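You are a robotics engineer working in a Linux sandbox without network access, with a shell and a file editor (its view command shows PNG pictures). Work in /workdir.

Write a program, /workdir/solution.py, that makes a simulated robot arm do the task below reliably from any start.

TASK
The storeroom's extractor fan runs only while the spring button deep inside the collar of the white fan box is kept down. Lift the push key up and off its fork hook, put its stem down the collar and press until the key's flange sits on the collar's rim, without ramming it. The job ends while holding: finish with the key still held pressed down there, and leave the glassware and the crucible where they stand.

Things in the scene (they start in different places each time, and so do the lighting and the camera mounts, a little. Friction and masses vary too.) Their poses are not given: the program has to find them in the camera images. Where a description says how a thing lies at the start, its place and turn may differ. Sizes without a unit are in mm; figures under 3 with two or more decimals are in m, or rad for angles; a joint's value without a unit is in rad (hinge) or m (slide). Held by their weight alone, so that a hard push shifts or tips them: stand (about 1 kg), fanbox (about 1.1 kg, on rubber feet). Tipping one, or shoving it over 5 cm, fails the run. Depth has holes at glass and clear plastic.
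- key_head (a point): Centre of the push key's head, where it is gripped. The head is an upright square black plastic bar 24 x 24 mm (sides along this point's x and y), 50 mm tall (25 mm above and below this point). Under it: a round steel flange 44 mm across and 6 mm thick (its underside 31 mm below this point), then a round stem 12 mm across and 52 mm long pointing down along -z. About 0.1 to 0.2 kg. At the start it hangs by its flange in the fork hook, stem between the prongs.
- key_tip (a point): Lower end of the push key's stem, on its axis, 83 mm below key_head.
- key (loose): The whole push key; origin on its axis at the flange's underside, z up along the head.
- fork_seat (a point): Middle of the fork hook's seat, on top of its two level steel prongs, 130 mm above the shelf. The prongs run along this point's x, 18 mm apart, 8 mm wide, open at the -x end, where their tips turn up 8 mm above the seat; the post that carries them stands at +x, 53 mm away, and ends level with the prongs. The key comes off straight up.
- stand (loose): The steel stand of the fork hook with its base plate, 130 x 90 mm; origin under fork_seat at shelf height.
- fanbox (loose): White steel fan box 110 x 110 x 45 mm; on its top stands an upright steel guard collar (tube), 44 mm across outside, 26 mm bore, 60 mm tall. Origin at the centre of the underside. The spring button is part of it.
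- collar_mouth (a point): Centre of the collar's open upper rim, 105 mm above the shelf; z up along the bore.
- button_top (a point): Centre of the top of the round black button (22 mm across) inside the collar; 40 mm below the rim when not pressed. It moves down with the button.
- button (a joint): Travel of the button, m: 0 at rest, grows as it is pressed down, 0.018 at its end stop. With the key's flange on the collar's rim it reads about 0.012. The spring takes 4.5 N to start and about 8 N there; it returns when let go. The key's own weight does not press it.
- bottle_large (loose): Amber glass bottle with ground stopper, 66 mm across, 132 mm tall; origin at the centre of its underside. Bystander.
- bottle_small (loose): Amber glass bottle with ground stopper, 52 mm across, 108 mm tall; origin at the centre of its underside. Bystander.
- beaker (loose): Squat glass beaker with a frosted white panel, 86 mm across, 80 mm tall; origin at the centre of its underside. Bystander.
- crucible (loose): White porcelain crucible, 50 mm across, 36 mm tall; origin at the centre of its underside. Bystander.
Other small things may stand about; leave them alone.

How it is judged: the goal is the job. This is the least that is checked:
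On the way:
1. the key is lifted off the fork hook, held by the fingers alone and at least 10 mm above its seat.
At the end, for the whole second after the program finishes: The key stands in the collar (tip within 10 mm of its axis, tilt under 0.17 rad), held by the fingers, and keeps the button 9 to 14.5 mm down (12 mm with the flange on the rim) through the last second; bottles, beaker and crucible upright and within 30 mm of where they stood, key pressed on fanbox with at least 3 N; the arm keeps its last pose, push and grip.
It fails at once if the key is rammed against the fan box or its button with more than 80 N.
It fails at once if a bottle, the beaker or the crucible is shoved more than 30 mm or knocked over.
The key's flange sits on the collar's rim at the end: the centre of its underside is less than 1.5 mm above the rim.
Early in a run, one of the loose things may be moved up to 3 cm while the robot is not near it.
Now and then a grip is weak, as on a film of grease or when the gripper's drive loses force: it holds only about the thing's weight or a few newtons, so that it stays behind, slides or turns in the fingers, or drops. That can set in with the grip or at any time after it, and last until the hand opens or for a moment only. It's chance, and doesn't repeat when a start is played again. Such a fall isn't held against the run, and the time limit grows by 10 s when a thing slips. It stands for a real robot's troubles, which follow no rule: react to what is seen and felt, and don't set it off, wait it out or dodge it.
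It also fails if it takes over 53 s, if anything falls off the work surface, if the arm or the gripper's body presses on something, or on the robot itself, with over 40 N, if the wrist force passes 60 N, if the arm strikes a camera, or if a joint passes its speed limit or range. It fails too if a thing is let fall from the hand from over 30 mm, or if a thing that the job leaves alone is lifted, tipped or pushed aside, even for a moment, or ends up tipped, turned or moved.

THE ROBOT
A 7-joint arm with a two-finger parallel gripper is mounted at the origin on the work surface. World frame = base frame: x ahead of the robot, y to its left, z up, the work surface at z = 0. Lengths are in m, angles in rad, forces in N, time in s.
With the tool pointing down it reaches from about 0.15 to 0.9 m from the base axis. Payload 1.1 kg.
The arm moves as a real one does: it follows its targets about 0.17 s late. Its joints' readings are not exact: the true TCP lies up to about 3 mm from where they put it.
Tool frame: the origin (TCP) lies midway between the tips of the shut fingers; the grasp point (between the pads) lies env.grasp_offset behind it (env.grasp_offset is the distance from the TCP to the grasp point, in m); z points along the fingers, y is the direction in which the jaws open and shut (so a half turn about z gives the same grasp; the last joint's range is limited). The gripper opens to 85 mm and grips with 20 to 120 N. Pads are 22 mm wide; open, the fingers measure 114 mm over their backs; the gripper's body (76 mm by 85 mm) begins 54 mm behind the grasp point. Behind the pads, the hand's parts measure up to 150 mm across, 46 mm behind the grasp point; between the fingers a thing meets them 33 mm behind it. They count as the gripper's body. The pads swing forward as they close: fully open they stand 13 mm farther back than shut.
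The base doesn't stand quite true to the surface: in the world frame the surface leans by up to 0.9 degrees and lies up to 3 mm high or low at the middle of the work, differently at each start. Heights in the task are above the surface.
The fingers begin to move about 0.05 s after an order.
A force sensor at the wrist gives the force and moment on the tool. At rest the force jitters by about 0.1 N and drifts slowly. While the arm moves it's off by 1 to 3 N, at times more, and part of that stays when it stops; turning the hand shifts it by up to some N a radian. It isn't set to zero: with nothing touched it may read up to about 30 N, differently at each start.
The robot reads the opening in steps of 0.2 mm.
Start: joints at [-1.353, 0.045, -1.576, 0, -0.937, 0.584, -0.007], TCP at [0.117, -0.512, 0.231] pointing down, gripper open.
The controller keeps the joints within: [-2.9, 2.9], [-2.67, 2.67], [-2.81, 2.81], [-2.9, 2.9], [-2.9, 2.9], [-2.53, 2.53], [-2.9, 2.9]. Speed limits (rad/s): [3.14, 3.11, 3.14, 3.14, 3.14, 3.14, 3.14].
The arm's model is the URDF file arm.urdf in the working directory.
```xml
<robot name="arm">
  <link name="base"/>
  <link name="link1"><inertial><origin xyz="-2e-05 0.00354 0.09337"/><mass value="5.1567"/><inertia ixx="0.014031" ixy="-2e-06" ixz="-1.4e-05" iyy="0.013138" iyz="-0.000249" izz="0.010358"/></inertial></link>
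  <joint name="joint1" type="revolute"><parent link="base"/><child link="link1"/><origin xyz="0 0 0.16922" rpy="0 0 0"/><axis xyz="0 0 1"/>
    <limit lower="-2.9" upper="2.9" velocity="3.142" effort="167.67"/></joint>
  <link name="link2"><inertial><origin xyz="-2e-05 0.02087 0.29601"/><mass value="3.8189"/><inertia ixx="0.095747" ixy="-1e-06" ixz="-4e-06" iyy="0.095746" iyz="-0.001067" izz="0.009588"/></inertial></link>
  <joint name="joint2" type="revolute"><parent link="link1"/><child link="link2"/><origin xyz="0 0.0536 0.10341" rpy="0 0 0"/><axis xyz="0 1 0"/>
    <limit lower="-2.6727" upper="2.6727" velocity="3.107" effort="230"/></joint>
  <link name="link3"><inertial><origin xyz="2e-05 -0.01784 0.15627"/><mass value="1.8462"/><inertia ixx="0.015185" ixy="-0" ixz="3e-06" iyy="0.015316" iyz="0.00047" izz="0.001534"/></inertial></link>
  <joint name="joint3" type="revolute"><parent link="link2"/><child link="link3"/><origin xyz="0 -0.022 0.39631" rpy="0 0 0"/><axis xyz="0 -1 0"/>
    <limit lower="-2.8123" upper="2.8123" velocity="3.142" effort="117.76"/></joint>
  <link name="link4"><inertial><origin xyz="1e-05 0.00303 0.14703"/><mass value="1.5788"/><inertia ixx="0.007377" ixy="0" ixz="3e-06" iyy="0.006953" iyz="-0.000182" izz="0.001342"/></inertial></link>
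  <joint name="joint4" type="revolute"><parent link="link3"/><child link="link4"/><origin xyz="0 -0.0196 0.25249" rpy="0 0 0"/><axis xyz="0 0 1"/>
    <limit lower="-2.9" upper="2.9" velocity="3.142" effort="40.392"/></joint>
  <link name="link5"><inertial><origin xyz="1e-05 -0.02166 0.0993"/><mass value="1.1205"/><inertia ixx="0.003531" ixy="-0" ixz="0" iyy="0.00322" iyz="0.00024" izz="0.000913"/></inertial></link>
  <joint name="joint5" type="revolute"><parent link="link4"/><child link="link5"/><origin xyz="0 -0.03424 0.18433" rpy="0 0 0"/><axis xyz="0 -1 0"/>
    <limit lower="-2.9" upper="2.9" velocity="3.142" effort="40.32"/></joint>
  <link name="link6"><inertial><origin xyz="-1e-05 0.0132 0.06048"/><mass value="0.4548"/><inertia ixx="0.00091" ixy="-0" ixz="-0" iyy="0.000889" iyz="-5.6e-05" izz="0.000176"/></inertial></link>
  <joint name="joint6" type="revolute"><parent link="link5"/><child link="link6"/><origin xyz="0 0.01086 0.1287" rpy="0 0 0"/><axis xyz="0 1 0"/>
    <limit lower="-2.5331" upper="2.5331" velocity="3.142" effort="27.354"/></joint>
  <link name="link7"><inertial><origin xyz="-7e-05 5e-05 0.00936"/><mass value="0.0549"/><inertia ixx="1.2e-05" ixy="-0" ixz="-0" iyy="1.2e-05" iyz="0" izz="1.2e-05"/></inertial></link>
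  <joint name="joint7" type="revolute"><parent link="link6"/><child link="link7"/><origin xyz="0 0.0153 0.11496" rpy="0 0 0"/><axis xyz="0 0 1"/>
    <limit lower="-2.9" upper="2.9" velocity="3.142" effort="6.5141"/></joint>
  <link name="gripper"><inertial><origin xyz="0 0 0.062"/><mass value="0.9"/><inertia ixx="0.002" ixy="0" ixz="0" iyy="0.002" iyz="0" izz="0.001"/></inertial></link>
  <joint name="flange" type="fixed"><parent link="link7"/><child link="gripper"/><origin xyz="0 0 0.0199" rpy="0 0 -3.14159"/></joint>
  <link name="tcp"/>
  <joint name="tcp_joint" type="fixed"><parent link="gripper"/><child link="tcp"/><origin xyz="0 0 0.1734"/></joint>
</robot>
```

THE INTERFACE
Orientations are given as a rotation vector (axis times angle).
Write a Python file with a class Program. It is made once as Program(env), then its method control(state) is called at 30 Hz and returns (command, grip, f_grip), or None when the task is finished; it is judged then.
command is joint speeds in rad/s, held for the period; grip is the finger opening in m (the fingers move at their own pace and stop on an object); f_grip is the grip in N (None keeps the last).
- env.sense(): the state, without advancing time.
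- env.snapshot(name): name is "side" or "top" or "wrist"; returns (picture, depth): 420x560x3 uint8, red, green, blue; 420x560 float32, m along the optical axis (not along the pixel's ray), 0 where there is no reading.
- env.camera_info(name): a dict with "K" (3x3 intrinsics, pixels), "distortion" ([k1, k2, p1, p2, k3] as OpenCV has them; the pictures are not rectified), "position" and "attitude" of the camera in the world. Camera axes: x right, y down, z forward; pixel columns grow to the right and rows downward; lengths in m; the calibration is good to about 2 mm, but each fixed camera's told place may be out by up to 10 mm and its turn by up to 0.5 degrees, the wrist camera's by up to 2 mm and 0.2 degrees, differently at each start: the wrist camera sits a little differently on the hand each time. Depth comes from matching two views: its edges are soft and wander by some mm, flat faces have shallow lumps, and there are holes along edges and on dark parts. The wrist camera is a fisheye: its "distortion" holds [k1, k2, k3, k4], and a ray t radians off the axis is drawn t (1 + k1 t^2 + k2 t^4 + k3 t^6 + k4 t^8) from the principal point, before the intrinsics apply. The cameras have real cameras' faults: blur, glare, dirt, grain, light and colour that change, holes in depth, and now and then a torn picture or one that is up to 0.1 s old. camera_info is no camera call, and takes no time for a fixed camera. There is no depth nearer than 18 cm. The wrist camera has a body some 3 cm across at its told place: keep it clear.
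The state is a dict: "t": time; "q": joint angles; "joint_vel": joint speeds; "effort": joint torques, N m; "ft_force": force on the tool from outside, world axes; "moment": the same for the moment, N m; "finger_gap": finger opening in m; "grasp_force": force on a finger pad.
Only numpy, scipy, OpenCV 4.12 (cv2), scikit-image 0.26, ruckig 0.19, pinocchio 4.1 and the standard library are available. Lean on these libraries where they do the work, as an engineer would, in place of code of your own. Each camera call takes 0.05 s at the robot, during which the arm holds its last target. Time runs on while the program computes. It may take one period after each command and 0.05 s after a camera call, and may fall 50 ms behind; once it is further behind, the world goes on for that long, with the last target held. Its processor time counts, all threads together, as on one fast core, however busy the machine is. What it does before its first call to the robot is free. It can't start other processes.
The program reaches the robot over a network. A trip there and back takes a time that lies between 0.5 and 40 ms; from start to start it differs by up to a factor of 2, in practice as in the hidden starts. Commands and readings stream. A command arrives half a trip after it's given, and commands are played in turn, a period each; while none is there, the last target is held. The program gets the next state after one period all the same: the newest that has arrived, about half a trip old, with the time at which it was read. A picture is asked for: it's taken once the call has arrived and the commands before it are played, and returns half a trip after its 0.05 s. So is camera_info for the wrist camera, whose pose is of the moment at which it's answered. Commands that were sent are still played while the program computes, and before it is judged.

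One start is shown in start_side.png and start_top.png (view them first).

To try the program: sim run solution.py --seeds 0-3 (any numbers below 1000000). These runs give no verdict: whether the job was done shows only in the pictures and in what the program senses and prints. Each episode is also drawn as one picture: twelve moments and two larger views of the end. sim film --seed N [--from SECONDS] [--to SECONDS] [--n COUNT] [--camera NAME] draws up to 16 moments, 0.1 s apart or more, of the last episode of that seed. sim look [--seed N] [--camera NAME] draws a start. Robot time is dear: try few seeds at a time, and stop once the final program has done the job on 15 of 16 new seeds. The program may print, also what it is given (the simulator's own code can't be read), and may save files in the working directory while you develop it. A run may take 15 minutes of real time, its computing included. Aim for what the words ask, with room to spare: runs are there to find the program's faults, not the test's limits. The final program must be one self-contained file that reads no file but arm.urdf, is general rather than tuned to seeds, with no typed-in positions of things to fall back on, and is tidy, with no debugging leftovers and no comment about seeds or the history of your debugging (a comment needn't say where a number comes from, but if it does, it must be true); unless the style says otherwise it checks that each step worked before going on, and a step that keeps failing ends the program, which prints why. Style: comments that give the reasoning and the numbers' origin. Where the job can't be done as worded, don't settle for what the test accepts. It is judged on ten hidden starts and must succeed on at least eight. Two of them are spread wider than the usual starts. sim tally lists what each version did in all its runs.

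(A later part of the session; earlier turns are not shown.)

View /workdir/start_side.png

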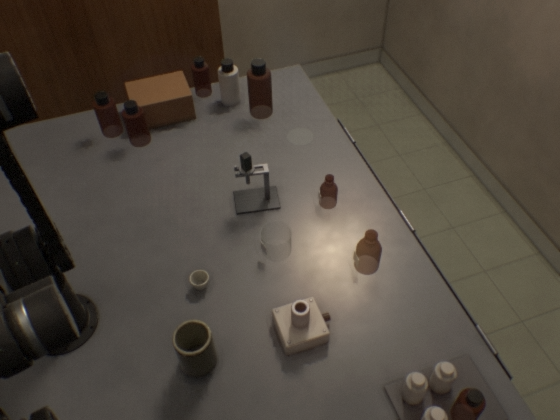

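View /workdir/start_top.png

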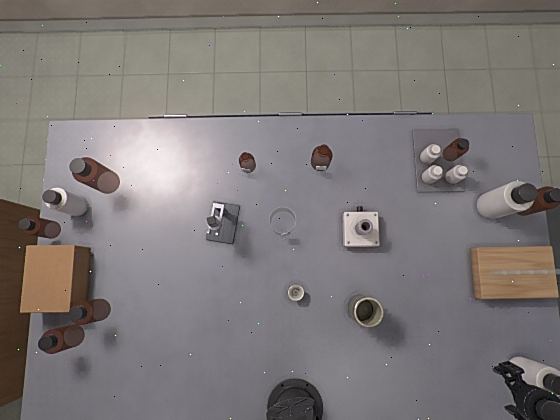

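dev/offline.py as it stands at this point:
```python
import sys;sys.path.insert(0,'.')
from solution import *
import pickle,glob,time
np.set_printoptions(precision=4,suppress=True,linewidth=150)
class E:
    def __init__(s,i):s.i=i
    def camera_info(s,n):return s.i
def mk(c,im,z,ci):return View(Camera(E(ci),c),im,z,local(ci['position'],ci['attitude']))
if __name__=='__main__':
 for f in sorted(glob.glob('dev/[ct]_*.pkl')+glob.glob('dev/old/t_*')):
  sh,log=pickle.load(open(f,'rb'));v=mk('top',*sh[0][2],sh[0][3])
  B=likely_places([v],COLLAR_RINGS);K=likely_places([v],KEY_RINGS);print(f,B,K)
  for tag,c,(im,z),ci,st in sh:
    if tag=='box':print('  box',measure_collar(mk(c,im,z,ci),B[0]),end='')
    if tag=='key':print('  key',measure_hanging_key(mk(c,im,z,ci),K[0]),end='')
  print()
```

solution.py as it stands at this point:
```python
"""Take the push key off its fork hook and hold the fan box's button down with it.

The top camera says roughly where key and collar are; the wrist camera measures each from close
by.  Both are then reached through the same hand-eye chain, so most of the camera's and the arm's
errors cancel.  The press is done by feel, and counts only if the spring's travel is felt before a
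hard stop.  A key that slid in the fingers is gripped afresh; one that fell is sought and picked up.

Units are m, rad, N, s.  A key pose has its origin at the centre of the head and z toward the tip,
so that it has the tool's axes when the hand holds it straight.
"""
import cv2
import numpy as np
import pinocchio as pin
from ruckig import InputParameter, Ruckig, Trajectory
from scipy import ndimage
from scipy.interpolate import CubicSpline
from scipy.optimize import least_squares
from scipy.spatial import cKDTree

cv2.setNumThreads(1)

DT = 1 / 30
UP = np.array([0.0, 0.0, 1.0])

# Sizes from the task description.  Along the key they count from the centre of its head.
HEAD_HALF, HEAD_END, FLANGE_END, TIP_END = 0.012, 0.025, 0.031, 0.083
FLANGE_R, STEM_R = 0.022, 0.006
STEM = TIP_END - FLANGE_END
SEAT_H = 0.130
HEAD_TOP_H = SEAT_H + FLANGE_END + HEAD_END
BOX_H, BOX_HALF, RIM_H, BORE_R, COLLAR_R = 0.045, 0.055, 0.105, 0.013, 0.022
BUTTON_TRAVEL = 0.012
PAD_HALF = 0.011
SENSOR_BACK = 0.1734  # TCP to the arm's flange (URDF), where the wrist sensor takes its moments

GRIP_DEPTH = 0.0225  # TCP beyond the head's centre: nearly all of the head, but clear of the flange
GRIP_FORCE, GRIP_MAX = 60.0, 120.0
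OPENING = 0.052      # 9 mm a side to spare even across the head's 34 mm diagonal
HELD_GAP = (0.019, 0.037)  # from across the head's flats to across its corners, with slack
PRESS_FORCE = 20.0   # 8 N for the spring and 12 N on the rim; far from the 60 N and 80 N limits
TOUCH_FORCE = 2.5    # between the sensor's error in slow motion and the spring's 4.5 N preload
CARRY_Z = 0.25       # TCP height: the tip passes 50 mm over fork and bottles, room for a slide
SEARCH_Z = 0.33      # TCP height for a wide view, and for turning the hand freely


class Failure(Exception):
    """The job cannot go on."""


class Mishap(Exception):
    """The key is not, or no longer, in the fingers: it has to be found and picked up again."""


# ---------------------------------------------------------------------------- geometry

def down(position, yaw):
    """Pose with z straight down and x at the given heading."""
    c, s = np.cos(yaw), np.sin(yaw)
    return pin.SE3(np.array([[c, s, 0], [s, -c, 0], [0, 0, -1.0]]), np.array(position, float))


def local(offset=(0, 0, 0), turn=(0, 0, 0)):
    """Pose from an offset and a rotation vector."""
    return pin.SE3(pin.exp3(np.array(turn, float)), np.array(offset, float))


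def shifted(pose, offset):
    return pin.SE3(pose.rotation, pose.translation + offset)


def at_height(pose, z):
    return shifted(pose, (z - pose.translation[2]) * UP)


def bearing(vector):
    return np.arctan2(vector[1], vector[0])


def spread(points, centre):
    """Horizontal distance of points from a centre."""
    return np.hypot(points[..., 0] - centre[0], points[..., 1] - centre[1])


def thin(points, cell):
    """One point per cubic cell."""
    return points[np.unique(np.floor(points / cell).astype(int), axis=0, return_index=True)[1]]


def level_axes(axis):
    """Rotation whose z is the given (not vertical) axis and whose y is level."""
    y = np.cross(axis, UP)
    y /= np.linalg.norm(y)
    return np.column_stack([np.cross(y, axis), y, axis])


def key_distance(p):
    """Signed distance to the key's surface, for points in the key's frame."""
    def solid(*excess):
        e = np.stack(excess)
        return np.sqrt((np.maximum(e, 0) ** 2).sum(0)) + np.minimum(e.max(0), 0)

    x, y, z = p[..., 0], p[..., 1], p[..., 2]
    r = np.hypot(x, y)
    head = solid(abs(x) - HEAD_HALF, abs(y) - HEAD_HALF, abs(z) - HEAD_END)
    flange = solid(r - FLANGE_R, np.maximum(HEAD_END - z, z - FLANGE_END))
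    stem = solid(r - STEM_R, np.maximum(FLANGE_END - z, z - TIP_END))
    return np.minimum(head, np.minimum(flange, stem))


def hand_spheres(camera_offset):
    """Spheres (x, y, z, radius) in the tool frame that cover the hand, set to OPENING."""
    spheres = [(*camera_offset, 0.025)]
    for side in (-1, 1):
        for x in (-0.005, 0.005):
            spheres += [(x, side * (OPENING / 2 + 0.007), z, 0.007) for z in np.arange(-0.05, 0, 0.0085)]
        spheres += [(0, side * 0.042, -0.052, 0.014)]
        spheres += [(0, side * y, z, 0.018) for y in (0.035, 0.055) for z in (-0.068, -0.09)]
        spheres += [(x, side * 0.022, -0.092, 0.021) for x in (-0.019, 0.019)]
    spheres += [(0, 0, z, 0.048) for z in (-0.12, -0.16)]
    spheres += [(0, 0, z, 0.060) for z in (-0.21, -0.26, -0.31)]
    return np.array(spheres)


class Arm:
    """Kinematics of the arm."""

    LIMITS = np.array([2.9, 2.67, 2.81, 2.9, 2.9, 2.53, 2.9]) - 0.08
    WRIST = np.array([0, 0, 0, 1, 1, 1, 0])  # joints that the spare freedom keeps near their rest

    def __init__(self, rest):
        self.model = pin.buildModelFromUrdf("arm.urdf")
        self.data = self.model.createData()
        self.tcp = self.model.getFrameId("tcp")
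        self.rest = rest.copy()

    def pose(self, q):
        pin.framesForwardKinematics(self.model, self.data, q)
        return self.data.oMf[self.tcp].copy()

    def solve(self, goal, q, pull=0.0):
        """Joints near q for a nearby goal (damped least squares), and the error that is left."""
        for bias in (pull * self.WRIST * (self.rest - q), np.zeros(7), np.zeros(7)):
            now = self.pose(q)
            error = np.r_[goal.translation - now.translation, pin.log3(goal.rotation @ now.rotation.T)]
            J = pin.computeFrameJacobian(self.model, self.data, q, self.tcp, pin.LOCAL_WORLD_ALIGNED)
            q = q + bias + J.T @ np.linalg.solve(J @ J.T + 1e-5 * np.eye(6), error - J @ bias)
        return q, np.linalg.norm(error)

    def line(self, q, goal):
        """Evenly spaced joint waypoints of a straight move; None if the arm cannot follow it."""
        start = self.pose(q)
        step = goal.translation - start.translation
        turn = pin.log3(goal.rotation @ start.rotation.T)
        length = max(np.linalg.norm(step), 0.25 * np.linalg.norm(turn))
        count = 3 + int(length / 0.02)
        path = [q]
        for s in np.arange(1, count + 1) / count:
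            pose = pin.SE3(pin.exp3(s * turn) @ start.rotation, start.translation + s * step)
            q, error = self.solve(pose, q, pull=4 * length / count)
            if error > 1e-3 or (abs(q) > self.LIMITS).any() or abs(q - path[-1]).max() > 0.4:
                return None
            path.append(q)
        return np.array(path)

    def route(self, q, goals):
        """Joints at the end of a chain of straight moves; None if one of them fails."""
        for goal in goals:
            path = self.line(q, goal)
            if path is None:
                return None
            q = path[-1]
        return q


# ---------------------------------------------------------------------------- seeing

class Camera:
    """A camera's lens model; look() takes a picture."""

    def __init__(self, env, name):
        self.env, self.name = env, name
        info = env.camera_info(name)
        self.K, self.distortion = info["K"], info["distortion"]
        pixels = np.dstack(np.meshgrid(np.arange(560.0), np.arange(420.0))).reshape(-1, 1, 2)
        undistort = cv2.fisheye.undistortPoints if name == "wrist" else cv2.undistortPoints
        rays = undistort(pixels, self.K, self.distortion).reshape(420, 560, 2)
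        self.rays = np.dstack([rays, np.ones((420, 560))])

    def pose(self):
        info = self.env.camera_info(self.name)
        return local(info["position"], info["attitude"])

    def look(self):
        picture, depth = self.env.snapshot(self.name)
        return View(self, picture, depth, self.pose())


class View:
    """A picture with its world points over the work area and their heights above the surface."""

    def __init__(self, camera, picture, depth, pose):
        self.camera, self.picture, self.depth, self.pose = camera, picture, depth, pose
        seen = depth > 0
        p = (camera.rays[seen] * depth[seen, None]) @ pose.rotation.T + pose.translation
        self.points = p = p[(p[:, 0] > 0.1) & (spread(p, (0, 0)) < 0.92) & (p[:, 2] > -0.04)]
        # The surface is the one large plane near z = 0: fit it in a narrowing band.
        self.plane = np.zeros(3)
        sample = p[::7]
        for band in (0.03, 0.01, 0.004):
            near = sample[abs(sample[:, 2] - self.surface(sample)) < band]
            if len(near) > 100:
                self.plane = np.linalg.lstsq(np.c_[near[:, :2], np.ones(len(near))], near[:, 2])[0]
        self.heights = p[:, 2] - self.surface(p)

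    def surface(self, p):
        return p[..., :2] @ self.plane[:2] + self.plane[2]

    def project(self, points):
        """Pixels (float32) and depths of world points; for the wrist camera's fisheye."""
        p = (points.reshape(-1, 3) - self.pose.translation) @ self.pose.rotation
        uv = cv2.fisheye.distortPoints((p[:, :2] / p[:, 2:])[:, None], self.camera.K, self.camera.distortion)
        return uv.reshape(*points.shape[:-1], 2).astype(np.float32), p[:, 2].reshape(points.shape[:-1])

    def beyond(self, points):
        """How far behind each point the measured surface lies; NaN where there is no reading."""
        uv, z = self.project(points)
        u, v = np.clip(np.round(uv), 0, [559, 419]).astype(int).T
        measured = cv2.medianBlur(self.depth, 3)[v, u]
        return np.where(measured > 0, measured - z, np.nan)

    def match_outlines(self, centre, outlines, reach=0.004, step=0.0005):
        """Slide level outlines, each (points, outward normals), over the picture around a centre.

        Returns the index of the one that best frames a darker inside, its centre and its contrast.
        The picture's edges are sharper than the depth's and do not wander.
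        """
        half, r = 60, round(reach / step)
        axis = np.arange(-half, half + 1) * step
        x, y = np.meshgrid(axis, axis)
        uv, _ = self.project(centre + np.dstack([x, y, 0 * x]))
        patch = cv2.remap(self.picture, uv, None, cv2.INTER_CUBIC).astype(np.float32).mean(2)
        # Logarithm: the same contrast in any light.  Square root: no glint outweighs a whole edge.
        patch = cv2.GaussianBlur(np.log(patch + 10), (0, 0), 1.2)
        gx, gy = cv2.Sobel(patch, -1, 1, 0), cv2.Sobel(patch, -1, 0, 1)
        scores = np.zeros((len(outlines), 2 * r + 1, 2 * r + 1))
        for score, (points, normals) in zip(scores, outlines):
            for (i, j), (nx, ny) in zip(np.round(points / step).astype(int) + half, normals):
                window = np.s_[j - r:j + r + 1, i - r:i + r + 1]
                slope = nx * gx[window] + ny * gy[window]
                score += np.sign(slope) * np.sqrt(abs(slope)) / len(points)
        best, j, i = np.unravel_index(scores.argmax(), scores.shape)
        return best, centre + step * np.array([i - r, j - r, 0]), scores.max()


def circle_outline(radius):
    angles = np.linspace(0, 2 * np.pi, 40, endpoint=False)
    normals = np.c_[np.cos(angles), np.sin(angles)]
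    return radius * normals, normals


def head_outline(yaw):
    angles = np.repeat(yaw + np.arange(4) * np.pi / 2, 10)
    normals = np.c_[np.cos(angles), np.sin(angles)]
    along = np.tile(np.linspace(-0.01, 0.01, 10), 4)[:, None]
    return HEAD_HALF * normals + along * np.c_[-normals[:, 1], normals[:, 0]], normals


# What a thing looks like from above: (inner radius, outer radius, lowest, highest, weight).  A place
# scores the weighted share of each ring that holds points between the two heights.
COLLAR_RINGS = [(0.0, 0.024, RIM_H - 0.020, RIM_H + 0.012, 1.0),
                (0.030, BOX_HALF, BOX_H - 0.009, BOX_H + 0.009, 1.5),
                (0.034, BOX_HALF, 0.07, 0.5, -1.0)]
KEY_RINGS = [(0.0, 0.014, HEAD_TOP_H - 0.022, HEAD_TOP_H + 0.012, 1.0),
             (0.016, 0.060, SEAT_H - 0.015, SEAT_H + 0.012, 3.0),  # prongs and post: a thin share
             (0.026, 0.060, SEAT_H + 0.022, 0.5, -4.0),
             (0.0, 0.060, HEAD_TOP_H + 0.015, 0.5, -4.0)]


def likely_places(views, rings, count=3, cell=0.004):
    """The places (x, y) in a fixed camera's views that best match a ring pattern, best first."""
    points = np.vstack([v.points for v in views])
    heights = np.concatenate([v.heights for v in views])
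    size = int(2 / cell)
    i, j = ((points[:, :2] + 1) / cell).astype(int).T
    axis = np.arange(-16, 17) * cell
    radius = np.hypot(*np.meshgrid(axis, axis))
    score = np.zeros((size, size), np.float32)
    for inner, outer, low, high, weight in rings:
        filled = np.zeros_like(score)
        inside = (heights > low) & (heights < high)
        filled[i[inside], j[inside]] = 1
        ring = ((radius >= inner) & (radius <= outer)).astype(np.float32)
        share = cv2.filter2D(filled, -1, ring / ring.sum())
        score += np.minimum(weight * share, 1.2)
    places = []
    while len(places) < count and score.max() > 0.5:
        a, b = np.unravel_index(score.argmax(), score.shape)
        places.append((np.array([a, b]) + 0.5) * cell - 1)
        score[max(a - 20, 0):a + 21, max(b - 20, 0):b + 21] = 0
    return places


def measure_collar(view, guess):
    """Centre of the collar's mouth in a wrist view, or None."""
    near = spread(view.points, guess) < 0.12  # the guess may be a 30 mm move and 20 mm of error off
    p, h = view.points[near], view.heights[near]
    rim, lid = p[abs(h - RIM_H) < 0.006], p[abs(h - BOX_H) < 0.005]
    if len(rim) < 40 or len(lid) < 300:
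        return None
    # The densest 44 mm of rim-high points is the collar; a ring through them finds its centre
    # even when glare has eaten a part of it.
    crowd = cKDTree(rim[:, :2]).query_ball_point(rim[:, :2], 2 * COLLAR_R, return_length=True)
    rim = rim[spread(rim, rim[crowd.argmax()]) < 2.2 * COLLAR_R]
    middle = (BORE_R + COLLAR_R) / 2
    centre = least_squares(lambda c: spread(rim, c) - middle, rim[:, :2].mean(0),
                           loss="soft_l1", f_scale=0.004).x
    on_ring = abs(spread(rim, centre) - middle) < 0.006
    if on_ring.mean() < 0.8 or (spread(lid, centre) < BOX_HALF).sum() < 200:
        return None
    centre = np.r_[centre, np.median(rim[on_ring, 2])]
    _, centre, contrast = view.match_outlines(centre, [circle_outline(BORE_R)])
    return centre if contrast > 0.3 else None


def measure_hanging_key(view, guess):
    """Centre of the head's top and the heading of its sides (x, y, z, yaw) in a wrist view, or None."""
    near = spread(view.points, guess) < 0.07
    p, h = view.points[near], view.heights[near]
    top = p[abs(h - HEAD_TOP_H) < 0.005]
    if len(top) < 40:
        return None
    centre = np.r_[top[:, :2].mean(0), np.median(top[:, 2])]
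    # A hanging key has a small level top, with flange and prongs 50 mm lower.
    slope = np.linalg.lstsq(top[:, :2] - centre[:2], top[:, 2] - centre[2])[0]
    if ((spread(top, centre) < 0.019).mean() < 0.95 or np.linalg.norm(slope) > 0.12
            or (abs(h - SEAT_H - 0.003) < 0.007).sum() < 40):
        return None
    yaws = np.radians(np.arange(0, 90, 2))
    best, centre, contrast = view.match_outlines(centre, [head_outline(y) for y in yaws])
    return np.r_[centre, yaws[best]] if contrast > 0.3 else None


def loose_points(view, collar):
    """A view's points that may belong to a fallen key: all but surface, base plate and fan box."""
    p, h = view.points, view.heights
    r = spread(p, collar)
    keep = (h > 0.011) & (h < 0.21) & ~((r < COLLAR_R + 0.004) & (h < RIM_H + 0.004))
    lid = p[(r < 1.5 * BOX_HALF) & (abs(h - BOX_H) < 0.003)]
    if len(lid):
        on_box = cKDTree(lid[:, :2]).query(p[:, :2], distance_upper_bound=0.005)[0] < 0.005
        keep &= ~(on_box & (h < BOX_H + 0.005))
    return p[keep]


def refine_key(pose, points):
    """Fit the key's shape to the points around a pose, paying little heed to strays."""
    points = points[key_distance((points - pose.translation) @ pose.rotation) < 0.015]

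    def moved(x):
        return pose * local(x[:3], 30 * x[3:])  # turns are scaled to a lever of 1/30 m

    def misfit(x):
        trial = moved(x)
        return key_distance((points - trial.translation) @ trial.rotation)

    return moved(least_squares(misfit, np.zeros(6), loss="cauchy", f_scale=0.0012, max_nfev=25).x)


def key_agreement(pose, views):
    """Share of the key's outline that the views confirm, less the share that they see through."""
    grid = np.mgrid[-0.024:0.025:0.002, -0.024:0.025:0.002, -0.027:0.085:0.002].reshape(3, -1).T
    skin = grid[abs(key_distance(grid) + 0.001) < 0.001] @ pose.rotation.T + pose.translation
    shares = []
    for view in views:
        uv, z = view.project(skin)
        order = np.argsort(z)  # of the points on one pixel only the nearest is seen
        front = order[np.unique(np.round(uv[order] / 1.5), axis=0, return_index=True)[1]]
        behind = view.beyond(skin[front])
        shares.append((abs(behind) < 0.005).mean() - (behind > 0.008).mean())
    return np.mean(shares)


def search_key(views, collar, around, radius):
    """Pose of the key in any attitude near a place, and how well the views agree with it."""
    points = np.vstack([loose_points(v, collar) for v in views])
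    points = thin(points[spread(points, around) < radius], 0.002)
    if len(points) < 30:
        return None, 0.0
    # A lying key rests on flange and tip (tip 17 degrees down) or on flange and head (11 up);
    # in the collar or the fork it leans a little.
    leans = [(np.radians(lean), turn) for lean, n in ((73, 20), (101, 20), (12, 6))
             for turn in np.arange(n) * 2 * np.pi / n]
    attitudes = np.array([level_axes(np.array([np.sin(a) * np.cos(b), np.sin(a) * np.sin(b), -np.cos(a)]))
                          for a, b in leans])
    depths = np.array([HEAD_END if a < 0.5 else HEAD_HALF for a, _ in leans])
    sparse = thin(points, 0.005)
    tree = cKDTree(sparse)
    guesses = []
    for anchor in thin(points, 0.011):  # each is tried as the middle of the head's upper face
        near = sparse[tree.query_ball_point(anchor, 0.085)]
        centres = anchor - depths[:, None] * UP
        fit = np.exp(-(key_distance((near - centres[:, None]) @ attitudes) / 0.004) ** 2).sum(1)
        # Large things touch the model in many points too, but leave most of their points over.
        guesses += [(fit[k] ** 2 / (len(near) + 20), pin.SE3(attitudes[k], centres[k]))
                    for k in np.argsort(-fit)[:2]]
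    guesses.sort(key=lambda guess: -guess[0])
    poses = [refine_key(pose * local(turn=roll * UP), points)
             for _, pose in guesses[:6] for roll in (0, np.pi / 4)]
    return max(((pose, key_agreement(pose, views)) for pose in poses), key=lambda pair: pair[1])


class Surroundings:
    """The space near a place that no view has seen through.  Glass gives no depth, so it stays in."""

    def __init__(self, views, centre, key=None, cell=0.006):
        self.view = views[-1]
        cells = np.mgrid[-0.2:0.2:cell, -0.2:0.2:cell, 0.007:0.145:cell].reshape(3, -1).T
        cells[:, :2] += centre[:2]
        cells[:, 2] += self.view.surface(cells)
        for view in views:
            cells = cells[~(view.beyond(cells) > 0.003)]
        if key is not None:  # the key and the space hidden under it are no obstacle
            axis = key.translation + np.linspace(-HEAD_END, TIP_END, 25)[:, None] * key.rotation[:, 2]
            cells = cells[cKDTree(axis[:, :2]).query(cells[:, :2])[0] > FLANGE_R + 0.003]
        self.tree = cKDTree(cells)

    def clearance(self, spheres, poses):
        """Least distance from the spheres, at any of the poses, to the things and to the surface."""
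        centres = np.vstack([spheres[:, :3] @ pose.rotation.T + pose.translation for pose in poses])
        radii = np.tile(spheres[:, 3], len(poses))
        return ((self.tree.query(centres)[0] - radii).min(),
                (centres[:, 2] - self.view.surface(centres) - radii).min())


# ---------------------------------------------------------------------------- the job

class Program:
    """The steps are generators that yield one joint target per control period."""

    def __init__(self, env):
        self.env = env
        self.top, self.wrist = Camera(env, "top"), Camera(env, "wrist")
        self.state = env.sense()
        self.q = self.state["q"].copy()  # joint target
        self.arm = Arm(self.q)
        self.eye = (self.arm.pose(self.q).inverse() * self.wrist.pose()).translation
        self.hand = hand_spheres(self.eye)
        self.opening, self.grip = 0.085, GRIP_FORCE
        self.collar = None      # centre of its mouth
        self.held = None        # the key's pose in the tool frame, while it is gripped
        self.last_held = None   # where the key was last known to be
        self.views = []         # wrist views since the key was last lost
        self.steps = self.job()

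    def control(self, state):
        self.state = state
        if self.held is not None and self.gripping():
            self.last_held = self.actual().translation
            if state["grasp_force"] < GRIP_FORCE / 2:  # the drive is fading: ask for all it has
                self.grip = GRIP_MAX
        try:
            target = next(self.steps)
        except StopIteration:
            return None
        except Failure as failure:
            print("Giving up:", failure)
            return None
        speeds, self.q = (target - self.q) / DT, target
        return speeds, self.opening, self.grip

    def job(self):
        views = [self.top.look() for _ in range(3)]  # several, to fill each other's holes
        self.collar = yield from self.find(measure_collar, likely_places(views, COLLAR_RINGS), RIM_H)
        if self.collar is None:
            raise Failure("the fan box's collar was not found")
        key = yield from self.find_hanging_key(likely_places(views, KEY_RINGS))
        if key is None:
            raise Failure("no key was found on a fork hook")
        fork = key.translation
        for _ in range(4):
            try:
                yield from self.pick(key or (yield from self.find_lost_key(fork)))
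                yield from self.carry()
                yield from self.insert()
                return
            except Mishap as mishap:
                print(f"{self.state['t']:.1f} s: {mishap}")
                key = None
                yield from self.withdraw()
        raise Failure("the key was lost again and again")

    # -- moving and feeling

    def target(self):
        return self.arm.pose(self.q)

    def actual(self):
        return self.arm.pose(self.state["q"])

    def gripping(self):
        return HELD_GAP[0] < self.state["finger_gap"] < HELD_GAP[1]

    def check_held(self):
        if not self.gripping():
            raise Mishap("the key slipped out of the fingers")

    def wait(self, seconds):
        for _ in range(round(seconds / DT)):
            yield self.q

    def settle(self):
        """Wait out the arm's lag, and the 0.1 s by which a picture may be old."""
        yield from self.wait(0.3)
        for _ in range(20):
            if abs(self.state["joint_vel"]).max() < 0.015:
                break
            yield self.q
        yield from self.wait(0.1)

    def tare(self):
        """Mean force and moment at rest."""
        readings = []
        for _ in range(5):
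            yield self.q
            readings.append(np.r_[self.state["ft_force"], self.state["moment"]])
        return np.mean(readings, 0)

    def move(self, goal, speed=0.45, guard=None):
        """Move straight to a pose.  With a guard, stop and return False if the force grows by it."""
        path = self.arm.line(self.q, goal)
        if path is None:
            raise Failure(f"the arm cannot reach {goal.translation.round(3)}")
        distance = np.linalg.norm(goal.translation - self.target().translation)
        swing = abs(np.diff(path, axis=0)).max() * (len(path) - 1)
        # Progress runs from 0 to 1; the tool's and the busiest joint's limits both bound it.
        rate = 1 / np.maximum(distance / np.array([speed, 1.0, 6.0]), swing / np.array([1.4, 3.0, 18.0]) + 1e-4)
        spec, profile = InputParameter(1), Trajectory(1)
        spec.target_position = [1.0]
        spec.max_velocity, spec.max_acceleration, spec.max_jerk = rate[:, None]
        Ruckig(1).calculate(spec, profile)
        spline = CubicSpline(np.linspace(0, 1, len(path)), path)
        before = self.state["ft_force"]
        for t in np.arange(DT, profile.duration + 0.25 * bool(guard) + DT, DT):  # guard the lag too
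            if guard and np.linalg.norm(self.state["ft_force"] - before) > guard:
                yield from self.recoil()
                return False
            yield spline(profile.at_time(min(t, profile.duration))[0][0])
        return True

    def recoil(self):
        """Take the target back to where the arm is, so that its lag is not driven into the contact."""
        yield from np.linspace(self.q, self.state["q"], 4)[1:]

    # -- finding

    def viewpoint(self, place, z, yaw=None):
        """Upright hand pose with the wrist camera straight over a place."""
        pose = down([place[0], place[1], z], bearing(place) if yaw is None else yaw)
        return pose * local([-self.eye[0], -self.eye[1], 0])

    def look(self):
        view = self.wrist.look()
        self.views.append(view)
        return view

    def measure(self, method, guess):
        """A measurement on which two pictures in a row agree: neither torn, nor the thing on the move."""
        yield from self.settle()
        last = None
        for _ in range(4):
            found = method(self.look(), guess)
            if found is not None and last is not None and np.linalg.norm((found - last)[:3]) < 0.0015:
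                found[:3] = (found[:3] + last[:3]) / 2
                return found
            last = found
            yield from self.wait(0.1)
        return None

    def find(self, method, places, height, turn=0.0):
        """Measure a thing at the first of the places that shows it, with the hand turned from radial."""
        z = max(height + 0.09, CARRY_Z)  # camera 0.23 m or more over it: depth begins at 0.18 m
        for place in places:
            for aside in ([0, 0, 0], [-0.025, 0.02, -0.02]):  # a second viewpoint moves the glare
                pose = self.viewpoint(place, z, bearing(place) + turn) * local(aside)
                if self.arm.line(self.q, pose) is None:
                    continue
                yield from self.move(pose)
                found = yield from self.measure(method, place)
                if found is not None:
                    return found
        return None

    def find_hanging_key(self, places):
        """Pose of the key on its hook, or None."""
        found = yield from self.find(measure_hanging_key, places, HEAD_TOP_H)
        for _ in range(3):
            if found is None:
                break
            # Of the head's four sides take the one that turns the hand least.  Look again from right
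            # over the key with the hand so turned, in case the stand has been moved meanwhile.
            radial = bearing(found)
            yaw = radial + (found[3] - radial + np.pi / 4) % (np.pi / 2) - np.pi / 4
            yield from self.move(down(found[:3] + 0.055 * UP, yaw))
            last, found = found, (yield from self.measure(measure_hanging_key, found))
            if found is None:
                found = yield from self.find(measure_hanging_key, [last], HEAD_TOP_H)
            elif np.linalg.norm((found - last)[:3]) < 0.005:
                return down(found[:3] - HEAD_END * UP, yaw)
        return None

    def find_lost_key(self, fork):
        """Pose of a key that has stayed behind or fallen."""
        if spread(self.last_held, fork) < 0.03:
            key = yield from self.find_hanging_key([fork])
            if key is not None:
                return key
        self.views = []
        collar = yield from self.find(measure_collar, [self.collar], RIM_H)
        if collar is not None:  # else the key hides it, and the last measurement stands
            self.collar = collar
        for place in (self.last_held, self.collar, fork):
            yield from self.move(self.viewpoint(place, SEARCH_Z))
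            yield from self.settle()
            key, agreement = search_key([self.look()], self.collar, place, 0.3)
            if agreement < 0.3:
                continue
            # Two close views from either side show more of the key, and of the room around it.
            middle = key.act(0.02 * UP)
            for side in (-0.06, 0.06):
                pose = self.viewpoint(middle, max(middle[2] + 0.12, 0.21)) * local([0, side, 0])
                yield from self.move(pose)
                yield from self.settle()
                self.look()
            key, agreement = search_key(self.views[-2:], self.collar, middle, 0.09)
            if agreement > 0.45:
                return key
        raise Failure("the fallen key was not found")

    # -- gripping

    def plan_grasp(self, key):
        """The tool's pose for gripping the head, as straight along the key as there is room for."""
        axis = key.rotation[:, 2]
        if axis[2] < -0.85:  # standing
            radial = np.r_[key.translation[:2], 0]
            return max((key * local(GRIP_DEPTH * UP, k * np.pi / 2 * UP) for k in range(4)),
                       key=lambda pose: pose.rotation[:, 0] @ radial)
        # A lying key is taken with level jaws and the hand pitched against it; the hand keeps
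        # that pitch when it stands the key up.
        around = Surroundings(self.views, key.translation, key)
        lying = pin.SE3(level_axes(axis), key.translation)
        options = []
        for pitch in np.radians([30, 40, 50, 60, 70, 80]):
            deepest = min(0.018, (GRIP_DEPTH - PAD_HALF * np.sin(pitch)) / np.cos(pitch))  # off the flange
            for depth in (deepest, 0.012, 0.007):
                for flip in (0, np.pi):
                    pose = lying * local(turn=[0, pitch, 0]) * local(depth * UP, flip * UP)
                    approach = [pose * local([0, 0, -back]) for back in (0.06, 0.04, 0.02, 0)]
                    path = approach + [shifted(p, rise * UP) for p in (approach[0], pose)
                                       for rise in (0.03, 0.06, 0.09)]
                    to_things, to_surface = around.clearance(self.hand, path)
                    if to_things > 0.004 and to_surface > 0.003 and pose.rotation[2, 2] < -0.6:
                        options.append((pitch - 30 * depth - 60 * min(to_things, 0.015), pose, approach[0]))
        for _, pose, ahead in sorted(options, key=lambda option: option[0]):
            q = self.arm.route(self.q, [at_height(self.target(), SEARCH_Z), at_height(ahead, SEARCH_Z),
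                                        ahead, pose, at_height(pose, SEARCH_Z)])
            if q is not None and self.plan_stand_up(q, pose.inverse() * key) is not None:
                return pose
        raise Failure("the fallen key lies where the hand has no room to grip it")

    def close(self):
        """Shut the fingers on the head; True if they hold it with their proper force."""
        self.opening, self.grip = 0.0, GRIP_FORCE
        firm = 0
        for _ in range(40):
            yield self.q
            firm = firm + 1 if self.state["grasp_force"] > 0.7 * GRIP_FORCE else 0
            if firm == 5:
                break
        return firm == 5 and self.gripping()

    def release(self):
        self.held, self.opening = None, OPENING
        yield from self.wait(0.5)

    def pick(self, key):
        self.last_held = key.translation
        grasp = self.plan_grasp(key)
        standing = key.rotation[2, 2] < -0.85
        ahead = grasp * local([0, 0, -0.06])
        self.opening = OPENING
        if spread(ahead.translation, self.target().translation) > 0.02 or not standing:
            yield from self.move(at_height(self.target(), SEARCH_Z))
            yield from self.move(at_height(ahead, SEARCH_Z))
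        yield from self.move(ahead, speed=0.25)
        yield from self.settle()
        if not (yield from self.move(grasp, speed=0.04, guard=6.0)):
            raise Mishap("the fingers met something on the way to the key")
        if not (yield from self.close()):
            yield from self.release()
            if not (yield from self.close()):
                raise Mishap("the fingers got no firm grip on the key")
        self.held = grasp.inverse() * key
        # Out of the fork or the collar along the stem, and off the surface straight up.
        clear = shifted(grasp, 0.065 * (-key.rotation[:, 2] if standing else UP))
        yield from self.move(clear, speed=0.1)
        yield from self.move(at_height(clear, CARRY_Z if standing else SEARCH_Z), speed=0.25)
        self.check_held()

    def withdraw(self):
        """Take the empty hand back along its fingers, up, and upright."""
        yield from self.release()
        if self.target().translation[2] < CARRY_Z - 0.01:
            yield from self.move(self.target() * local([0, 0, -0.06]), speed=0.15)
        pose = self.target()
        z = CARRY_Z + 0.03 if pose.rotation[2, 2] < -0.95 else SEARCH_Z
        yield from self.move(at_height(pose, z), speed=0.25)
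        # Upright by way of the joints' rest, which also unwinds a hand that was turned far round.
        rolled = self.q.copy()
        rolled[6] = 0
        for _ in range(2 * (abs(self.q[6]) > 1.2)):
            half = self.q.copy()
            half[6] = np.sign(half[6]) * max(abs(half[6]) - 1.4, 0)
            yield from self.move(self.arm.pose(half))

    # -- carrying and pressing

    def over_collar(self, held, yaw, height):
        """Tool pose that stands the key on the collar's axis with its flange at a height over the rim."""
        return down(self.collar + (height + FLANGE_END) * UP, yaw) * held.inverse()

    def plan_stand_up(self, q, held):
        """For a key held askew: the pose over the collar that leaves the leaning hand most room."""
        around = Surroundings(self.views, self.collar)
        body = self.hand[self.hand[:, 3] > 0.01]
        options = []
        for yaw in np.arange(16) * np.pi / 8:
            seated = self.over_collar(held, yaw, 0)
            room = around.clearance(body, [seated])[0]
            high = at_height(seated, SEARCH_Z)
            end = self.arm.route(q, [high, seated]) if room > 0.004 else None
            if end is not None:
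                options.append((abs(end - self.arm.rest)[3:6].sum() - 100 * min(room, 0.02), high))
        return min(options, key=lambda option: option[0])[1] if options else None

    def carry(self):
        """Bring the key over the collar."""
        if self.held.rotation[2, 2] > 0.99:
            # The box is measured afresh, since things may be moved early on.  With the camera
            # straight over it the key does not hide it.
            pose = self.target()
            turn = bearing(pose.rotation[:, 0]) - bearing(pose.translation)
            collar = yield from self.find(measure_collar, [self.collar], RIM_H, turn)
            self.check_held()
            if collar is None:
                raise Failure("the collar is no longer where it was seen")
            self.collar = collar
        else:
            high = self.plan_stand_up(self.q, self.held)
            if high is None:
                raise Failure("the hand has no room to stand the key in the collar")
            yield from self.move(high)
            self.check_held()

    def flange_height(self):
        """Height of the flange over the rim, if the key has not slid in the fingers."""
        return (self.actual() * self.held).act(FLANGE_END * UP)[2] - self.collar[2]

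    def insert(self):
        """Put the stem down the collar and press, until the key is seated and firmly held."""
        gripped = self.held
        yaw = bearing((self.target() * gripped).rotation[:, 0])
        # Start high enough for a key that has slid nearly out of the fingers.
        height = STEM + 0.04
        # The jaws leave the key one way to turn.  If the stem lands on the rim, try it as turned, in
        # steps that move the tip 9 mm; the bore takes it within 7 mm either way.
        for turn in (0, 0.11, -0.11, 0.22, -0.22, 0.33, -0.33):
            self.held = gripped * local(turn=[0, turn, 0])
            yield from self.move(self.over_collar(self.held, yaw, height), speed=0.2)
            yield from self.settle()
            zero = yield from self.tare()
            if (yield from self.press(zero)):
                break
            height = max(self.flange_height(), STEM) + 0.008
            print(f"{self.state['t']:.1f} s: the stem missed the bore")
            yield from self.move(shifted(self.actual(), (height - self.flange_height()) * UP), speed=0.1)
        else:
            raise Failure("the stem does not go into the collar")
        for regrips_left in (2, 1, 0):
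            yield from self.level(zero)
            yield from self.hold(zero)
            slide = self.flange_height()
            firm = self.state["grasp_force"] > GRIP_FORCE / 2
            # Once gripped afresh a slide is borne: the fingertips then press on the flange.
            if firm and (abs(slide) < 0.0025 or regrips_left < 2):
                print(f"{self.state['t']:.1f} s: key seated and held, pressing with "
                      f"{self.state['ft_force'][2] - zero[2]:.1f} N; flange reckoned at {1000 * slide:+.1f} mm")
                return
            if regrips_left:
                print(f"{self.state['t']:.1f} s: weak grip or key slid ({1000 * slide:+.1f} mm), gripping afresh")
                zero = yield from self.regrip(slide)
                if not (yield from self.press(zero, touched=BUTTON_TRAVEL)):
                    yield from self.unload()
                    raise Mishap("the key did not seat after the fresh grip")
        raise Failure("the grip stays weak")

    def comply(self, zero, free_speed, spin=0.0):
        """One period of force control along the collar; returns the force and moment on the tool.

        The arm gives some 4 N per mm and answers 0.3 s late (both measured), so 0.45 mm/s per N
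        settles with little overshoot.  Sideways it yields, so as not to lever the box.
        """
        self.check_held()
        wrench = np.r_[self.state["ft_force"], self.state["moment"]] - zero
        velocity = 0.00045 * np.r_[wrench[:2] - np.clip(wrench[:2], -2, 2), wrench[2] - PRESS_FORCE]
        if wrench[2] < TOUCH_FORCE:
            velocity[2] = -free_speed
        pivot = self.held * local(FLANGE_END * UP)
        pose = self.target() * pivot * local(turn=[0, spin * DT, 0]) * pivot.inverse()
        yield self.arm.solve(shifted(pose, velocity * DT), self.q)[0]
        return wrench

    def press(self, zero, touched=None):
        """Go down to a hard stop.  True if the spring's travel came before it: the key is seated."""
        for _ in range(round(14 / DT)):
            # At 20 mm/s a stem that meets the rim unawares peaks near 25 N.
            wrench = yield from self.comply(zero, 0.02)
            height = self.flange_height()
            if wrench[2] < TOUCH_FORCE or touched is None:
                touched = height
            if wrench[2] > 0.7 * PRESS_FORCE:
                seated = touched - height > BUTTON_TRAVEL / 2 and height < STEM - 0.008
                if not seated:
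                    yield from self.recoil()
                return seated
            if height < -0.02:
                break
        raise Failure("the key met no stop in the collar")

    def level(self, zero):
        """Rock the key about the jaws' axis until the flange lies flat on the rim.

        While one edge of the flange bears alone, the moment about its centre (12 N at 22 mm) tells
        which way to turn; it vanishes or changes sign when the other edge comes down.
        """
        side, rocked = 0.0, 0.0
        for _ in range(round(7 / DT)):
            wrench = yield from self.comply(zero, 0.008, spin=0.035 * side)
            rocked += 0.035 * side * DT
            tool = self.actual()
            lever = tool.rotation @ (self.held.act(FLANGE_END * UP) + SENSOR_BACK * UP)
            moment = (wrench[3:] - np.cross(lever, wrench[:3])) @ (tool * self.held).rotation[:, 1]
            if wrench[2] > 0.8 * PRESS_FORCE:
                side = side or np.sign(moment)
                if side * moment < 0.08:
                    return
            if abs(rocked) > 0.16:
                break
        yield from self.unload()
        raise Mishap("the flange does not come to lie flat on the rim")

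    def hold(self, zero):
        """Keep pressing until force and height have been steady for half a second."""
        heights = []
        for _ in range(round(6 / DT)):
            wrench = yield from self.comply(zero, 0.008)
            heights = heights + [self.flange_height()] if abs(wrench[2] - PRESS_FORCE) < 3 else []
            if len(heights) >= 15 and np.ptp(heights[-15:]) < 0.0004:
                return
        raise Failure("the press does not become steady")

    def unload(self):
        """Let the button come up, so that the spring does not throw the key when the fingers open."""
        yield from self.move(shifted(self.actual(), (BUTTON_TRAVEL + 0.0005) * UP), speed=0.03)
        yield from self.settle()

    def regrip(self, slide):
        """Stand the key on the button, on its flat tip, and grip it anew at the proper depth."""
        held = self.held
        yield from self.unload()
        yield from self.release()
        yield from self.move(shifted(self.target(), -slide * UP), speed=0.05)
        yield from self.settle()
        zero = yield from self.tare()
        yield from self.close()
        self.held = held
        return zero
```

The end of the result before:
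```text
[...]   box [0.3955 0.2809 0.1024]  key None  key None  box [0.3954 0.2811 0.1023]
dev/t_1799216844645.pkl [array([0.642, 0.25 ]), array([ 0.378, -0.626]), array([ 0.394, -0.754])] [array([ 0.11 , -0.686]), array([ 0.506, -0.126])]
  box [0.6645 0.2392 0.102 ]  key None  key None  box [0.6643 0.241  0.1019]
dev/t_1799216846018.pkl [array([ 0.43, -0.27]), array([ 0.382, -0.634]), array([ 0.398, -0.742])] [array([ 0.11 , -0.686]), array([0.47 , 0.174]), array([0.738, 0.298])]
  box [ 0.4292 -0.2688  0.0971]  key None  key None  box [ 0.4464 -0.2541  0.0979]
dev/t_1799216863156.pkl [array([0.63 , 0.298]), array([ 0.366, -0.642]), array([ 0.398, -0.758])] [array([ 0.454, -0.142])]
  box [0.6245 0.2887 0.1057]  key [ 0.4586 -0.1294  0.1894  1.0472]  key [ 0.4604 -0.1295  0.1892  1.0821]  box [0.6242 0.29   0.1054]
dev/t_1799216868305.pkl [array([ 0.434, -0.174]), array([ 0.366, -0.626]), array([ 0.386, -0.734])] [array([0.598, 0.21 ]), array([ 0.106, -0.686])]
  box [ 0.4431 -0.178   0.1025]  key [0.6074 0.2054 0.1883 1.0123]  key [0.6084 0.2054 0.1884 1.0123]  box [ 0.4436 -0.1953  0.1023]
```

```bash
cd /workdir; python3 - <<'E'
s=open('solution.py').read()
s=s.replace("""             (0.026, 0.060, SEAT_H + 0.022, 0.5, -4.0),
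""","""             (0.026, 0.060, SEAT_H + 0.022, 0.5, -4.0),
             (0.034, 0.060, 0.05, SEAT_H + 0.022, -1.5),  # a capped bottle fills this, the fork hardly
""")
s=s.replace("""    places = []
    while""","""    x, y = np.mgrid[:size, :size] * cell - 1
    score[abs(np.arctan2(y, x)) > WORK_SECTOR] = 0
    places = []
    while""")
s=s.replace("""SEARCH_Z = 0.33 ""","""WORK_SECTOR = 0.95   # stand and box are sought within this bearing of straight ahead
SEARCH_Z = 0.33 """)
s=s.replace("reach=0.004, step","reach=0.003, step")
a=s.index("        # Upright by way of");b=s.index("    # -- carrying")
s=s[:a]+"""        # Going by the joints also unwinds a wrist that was turned far round.
        upright = self.arm.route(self.arm.rest, [self.viewpoint(pose.translation, z)])
        if upright is not None:
            yield from self.follow(np.array([self.q, upright]))

"""+s[b:]
s=s.replace('''        """Move straight to a pose.  With a guard, stop and return False if the force grows by it."""''','''        """Move straight to a pose."""''')
s=s.replace("""        distance = np.linalg.norm(goal.translation - self.target().translation)
""",'''        return (yield from self.follow(path, speed, guard))

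    def follow(self, path, speed=0.45, guard=None):
        """Run through joint waypoints.  With a guard, stop and return False if the force grows by it."""
        distance = np.linalg.norm(self.arm.pose(path[-1]).translation - self.target().translation)
''')
open('solution.py','w').write(s)
E
python3 dev/offline.py | grep -c "key None"; python3 dev/offline.py | grep pkl; cat solution.py dev/harness.py > dev/run.py; sim run dev/run.py --seeds 11,18,19,20
```

```text
0
dev/c_1799216537810.pkl [array([ 0.67 , -0.058]), array([ 0.446, -0.618])] [array([0.558, 0.13 ])]
dev/c_1799216538234.pkl [array([0.53 , 0.098]), array([ 0.454, -0.63 ])] [array([ 0.51 , -0.262])]
dev/c_1799216538321.pkl [array([ 0.57, -0.09]), array([ 0.446, -0.618])] [array([0.546, 0.158])]
dev/c_1799216538816.pkl [array([0.534, 0.246]), array([ 0.434, -0.602])] [array([ 0.526, -0.094])]
dev/old/t_1799216664335.pkl [array([ 0.534, -0.278]), array([ 0.45 , -0.622])] [array([0.682, 0.198])]
dev/old/t_1799216664830.pkl [array([0.522, 0.146]), array([ 0.454, -0.63 ]), array([0.486, 0.678])] [array([ 0.406, -0.258])]
dev/old/t_1799216665484.pkl [array([0.622, 0.154]), array([ 0.446, -0.618])] [array([ 0.434, -0.198])]
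dev/old/t_1799216665625.pkl [array([ 0.686, -0.226]), array([ 0.462, -0.638])] [array([0.542, 0.298])]
dev/t_1799216823077.pkl [array([ 0.406, -0.066]), array([ 0.45 , -0.622])] [array([0.458, 0.114])]
dev/t_1799216823686.pkl [array([ 0.506, -0.202]), array([ 0.458, -0.634])] [array([0.506, 0.082])]
dev/t_1799216824314.pkl [array([0.698, 0.098]), array([ 0.446, -0.618])] [array([ 0.494, -0.254])]
dev/t_1799216824738.pkl [array([ 0.47 , -0.106]), array([ 0.462, -0.638])] [array([0.506, 0.298])]
dev/t_1799216843474.pkl [array([0.538, 0.138]), array([ 0.446, -0.618])] [array([ 0.502, -0.258])]
dev/t_1799216844304.pkl [array([0.414, 0.274]), array([ 0.454, -0.63 ])] [array([ 0.57 , -0.334])]
dev/t_1799216844645.pkl [array([0.642, 0.25 ]), array([ 0.446, -0.618])] [array([ 0.506, -0.126])]
dev/t_1799216846018.pkl [array([ 0.43, -0.27]), array([ 0.446, -0.618])] [array([0.47 , 0.174])]
dev/t_1799216863156.pkl [array([0.63 , 0.298]), array([ 0.458, -0.634])] [array([ 0.454, -0.142])]
dev/t_1799216868305.pkl [array([ 0.434, -0.174]), array([ 0.45 , -0.622])] [array([0.598, 0.21 ])]
seed 11: ran (23.22 s, 0.16 s of it while the program computed)
  peaks (forces smoothed over 0.04 s; joint_speed as a share of its limit): {'wrist_N': 33.54, 'joint_speed': 0.43}
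  printed:
    6.2 pick (array([0.4648, 0.1184, 0.1548]), array([ 0.,  0., -1.]))
    11.3 carry 
    12.9 insert 
    14.2 press 
    20.1 level 
    20.3 hold 
    21.9 s: key seated and held, pressing with 18.1 N; flange reckoned at +0.9 mm
    /workdir/dev/r_17390975.pkl
seed 18: ran (23.99 s, 0.22 s of it while the program computed)
  peaks (forces smoothed over 0.04 s; joint_speed as a share of its limit): {'wrist_N': 31.93, 'joint_speed': 0.44}
  printed:
    6.7 pick (array([ 0.542 , -0.1617,  0.1614]), array([ 0.,  0., -1.]))
    11.8 carry 
    13.8 insert 
    15.3 press 
    21.2 level 
    21.5 hold 
    22.7 s: key seated and held, pressing with 21.0 N; flange reckoned at +0.9 mm
    /workdir/dev/r_17392180.pkl
seed 19: ran (24.75 s, 0.19 s of it while the program computed)
  peaks (forces smoothed over 0.04 s; joint_speed as a share of its limit): {'wrist_N': 21.19, 'joint_speed': 0.42}
  printed:
    7.7 pick (array([ 0.5116, -0.1324,  0.1559]), array([ 0.,  0., -1.]))
    12.8 carry 
    15.1 insert 
    16.6 press 
    22.7 level 
    22.9 hold 
    23.4 s: key seated and held, pressing with 21.3 N; flange reckoned at +1.6 mm
    /workdir/dev/r_17393158.pkl
seed 20: ran (24.58 s, 0.23 s of it while the program computed)
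  peaks (forces smoothed over 0.04 s; joint_speed as a share of its limit): {'wrist_N': 30.96, 'joint_speed': 0.44}
  printed:
    7.4 pick (array([ 0.5639, -0.1894,  0.1612]), array([ 0.,  0., -1.]))
    12.4 carry 
    14.7 insert 
    16.1 press 
    22.0 level 
    22.8 hold 
    23.3 s: key seated and held, pressing with 19.5 N; flange reckoned at +1.9 mm
    /workdir/dev/r_17393378.pkl
seed 11 drawn, picture: /workdir/pics/film_23_11.png
seed 18 drawn, picture: /workdir/pics/film_23_18.png
seed 19 drawn, picture: /workdir/pics/film_23_19.png
seed 20 drawn, picture: /workdir/pics/film_23_20.png
4 run
```

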